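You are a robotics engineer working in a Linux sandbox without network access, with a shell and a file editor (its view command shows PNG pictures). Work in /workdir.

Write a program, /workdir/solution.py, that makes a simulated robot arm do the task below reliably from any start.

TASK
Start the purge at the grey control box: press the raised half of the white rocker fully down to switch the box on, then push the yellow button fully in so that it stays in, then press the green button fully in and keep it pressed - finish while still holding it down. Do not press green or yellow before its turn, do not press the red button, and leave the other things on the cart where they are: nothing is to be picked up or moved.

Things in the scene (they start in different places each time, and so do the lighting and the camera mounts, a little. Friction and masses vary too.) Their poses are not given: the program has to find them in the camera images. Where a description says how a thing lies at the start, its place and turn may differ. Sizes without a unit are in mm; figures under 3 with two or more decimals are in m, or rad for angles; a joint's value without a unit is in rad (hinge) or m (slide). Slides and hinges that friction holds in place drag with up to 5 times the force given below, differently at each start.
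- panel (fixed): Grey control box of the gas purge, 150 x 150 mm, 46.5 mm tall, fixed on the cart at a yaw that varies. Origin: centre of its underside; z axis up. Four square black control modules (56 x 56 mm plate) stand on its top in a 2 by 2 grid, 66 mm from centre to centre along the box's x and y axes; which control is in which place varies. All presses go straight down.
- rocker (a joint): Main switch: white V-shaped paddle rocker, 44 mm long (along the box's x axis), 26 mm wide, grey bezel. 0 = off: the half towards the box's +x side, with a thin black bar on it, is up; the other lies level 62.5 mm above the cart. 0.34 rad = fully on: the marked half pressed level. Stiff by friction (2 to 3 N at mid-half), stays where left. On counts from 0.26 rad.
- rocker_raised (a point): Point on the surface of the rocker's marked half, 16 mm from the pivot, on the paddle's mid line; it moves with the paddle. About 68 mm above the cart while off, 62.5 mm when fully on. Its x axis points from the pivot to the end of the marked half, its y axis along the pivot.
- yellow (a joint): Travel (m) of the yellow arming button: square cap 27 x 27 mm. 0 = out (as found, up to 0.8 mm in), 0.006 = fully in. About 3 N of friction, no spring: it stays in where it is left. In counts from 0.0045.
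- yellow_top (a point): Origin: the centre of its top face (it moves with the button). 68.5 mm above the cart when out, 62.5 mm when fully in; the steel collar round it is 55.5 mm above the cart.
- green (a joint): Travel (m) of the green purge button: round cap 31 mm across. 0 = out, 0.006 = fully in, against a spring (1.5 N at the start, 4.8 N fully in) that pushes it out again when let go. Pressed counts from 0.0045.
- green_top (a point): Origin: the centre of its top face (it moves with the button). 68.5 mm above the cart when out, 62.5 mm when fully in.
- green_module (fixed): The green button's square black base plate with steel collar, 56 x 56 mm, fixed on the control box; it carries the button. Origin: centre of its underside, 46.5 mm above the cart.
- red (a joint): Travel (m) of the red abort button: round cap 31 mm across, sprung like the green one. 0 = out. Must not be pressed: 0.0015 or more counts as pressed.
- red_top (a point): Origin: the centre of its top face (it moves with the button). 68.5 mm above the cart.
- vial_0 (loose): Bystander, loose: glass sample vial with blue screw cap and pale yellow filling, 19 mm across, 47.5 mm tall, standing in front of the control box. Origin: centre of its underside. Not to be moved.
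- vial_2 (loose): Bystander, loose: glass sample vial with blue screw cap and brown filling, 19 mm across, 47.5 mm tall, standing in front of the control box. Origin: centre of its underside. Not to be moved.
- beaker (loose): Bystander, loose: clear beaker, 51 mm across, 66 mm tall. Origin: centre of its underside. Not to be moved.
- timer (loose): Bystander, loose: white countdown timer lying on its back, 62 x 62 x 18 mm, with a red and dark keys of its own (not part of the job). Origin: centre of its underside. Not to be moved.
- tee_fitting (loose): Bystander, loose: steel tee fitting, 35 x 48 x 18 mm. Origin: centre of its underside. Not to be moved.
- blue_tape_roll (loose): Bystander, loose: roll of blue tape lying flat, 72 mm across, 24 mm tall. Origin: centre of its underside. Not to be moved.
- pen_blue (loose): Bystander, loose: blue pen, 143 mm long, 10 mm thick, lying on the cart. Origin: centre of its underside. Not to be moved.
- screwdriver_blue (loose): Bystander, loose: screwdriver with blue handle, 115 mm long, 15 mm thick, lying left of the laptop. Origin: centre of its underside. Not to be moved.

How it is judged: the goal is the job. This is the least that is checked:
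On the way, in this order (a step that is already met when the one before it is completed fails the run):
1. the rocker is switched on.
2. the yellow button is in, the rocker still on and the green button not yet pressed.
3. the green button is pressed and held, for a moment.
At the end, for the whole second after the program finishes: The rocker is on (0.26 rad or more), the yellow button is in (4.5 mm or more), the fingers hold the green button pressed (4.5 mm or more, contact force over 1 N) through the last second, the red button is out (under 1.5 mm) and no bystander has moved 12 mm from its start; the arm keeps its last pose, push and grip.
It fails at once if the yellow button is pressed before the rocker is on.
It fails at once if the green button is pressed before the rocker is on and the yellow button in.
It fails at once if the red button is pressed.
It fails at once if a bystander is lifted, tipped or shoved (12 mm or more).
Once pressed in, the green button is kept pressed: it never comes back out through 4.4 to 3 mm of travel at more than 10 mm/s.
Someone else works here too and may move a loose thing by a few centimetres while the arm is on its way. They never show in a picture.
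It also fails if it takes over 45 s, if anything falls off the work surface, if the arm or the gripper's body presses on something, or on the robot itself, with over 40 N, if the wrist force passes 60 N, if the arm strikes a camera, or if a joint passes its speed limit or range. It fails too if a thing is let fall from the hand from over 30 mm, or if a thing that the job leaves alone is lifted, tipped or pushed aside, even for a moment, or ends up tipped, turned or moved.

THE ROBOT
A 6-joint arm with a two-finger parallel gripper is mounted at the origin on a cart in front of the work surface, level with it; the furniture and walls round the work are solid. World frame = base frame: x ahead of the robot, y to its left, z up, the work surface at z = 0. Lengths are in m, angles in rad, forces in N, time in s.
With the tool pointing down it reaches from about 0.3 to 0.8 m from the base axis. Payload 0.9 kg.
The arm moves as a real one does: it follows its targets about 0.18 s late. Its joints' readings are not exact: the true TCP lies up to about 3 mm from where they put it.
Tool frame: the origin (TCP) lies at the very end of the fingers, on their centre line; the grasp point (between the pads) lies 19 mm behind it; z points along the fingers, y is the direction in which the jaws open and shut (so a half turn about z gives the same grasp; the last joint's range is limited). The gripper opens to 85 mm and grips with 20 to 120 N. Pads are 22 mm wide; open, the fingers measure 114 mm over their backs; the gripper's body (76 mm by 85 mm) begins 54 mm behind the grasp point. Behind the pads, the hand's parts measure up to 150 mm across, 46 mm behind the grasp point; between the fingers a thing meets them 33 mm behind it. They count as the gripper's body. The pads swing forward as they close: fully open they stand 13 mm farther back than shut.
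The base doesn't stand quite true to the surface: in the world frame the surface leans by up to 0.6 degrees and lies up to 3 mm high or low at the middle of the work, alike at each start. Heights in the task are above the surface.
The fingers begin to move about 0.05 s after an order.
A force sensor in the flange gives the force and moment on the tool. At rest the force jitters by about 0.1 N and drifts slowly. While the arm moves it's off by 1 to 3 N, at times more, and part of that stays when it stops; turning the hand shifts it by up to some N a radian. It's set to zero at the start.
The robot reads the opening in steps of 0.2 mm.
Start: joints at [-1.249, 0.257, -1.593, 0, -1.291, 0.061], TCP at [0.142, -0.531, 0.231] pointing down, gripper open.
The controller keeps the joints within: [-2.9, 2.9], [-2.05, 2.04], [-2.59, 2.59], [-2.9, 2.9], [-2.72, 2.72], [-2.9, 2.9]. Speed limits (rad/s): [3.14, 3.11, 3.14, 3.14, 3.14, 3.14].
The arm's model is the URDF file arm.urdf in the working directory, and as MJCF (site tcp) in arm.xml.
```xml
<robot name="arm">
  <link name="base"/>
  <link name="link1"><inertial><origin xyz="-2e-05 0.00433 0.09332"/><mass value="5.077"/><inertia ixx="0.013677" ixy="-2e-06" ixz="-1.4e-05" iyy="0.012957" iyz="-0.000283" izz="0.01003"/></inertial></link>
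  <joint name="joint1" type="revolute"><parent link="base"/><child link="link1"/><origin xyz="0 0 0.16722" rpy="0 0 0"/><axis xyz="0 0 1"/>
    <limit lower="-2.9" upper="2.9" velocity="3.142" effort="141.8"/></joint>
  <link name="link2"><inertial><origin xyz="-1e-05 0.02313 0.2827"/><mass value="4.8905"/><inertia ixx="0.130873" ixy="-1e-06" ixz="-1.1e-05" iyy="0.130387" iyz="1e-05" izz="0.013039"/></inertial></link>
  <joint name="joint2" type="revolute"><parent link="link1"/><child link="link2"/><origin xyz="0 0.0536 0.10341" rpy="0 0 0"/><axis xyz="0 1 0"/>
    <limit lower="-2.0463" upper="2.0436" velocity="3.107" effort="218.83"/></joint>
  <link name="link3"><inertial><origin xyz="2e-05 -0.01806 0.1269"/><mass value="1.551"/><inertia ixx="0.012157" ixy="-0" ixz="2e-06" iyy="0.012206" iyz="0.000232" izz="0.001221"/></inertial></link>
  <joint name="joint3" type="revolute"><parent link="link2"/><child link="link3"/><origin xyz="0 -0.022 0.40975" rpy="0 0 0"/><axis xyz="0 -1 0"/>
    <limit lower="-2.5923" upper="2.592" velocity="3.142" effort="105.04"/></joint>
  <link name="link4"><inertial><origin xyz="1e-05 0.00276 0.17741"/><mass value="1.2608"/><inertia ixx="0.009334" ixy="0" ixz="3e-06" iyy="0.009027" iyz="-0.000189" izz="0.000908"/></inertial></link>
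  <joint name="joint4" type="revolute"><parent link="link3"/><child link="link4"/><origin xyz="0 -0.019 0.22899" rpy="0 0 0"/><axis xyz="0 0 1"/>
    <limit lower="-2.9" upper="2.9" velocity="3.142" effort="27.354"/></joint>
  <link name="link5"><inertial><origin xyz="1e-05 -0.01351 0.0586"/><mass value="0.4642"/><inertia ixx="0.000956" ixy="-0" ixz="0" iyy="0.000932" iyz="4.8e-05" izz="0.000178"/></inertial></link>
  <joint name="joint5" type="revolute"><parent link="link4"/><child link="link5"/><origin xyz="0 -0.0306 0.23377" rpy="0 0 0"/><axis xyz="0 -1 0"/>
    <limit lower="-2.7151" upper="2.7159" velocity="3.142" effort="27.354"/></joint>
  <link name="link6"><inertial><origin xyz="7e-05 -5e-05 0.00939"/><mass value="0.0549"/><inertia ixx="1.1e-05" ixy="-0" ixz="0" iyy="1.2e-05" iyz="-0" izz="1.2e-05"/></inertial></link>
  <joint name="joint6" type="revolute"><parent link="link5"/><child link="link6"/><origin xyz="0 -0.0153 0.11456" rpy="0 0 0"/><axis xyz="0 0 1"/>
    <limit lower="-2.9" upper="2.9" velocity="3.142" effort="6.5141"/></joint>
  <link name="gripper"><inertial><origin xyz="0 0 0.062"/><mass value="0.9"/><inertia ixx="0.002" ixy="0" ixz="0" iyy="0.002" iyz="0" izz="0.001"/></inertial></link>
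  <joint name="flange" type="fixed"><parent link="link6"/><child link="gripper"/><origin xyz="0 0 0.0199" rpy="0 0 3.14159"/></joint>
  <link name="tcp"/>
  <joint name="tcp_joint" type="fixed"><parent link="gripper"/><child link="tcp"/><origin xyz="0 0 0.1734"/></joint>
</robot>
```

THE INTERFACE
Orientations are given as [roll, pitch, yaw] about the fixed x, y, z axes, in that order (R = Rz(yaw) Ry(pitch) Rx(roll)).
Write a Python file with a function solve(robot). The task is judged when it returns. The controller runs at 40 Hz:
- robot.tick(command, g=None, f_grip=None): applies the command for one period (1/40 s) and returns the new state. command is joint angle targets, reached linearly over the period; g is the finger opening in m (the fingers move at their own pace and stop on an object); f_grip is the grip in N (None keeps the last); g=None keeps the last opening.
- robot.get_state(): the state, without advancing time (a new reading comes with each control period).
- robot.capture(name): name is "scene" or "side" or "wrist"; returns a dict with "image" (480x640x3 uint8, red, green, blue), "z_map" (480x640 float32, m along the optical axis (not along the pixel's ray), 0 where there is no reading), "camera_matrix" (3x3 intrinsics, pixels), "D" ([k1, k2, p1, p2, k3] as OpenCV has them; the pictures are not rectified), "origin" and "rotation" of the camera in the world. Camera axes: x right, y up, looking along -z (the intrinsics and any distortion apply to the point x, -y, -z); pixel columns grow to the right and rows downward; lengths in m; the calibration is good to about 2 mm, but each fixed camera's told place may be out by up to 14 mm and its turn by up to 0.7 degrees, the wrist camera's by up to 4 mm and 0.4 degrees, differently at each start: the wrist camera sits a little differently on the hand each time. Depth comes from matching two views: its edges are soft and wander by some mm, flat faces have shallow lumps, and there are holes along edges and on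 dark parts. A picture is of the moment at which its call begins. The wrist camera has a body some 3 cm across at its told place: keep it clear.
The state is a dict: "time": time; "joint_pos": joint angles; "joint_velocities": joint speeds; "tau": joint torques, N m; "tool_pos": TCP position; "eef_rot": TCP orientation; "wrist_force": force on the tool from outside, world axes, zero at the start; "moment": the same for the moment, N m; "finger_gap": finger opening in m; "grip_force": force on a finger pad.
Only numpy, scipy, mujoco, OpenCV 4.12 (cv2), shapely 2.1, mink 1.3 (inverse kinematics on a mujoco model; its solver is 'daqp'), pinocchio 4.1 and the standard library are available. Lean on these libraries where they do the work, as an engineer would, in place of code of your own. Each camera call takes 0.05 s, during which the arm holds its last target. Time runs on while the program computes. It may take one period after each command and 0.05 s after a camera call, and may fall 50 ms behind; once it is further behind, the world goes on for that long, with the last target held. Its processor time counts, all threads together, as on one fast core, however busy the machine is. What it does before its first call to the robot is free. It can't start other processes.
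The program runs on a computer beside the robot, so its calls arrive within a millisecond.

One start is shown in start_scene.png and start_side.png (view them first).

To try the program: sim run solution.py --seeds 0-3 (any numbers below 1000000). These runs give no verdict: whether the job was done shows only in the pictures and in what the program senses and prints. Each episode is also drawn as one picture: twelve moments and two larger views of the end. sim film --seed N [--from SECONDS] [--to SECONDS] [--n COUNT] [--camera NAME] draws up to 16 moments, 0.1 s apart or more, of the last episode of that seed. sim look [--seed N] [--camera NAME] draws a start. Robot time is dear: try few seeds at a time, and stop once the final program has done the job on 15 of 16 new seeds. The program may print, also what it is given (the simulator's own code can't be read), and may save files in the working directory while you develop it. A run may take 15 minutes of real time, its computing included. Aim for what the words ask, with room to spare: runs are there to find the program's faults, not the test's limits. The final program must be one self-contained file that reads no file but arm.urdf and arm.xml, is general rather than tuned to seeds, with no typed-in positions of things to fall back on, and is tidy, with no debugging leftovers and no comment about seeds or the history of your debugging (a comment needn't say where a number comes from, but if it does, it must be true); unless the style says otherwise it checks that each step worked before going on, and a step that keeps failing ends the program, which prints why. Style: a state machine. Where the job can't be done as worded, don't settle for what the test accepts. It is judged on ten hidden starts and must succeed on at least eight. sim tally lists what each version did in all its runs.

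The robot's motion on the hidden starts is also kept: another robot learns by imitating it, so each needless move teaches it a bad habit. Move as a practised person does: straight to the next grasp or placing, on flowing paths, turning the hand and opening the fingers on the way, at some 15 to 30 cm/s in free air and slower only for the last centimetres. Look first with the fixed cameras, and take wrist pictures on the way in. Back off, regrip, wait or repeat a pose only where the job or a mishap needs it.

View /workdir/start_scene.png

View /workdir/start_side.png

```bash
cd /workdir; ls -la; cat arm.xml; sim --help; nproc
```

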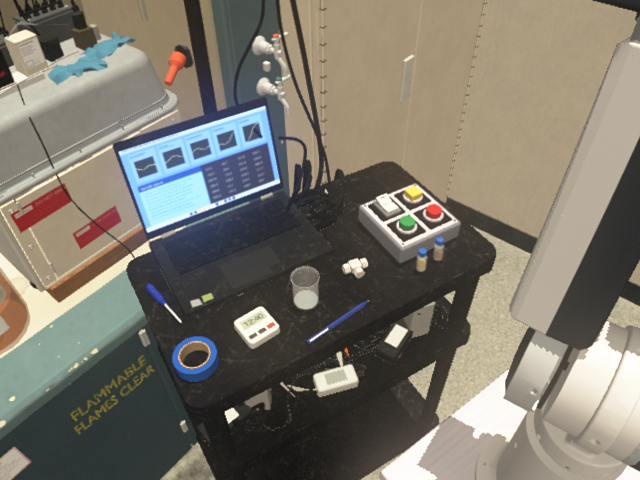

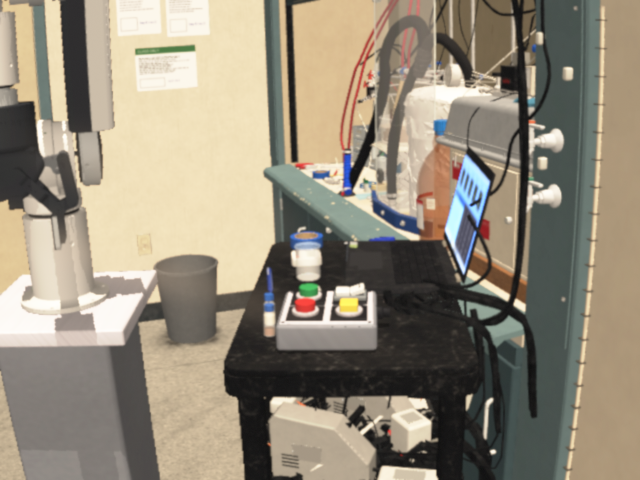

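```text
total 820
drwxr-xr-x  3 agent agent   4096 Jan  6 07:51 .
drwxr-xr-x 23 root  root    4096 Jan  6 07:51 ..
-rw-r--r--  1 agent agent   3042 Jan  1  1970 arm.urdf
-rw-r--r--  1 agent agent   2078 Jan  1  1970 arm.xml
drwxr-xr-x  2 agent agent   4096 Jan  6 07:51 pics
-rw-r--r--  1 agent agent 460188 Jan  1  1970 start_scene.png
-rw-r--r--  1 agent agent 353355 Jan  1  1970 start_side.png
<mujoco model="arm">
  <compiler angle="radian" eulerseq="XYZ"/>
  <worldbody>
    <body name="link1" pos="0 0 0.16722" euler="0 0 0">
      <joint name="joint1" axis="0 0 1" range="-2.9 2.9" armature="4.07"/>
      <inertial pos="-2e-05 0.00433 0.09332" mass="5.077" fullinertia="0.013677 0.012957 0.01003 -2e-06 -1.4e-05 -0.000283"/>
      <body name="link2" pos="0 0.0536 0.10341" euler="0 0 0">
        <joint name="joint2" axis="0 1 0" range="-2.0463 2.0436" armature="6.88"/>
        <inertial pos="-1e-05 0.02313 0.2827" mass="4.8905" fullinertia="0.130873 0.130387 0.013039 -1e-06 -1.1e-05 1e-05"/>
        <body name="link3" pos="0 -0.022 0.40975" euler="0 0 0">
          <joint name="joint3" axis="0 -1 0" range="-2.5923 2.592" armature="1.45"/>
          <inertial pos="2e-05 -0.01806 0.1269" mass="1.551" fullinertia="0.012157 0.012206 0.001221 -0 2e-06 0.000232"/>
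          <body name="link4" pos="0 -0.019 0.22899" euler="0 0 0">
            <joint name="joint4" axis="0 0 1" range="-2.9 2.9" armature="0.148"/>
            <inertial pos="1e-05 0.00276 0.17741" mass="1.2608" fullinertia="0.009334 0.009027 0.000908 0 3e-06 -0.000189"/>
            <body name="link5" pos="0 -0.0306 0.23377" euler="0 0 0">
              <joint name="joint5" axis="0 -1 0" range="-2.7151 2.7159" armature="0.147"/>
              <inertial pos="1e-05 -0.01351 0.0586" mass="0.4642" fullinertia="0.000956 0.000932 0.000178 -0 0 4.8e-05"/>
              <body name="link6" pos="0 -0.0153 0.11456" euler="0 0 0">
                <joint name="joint6" axis="0 0 1" range="-2.9 2.9" armature="0.0121"/>
                <inertial pos="7e-05 -5e-05 0.00939" mass="0.0549" fullinertia="1.1e-05 1.2e-05 1.2e-05 -0 0 -0"/>
                <body name="gripper" pos="0 0 0.0199" euler="0 0 3.14159">
                  <inertial pos="0 0 0.062" mass="0.9" diaginertia="0.002 0.002 0.001"/>
                  <site name="tcp" pos="0 0 0.1734"/>
                </body>
              </body>
            </body>
          </body>
        </body>
      </body>
    </body>
  </worldbody>
</mujoco>usage: sim [-h] {run,look,film,tally} ...

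positional arguments:
  {run,look,film,tally}

options:
  -h, --help            show this help message and exit
4
```

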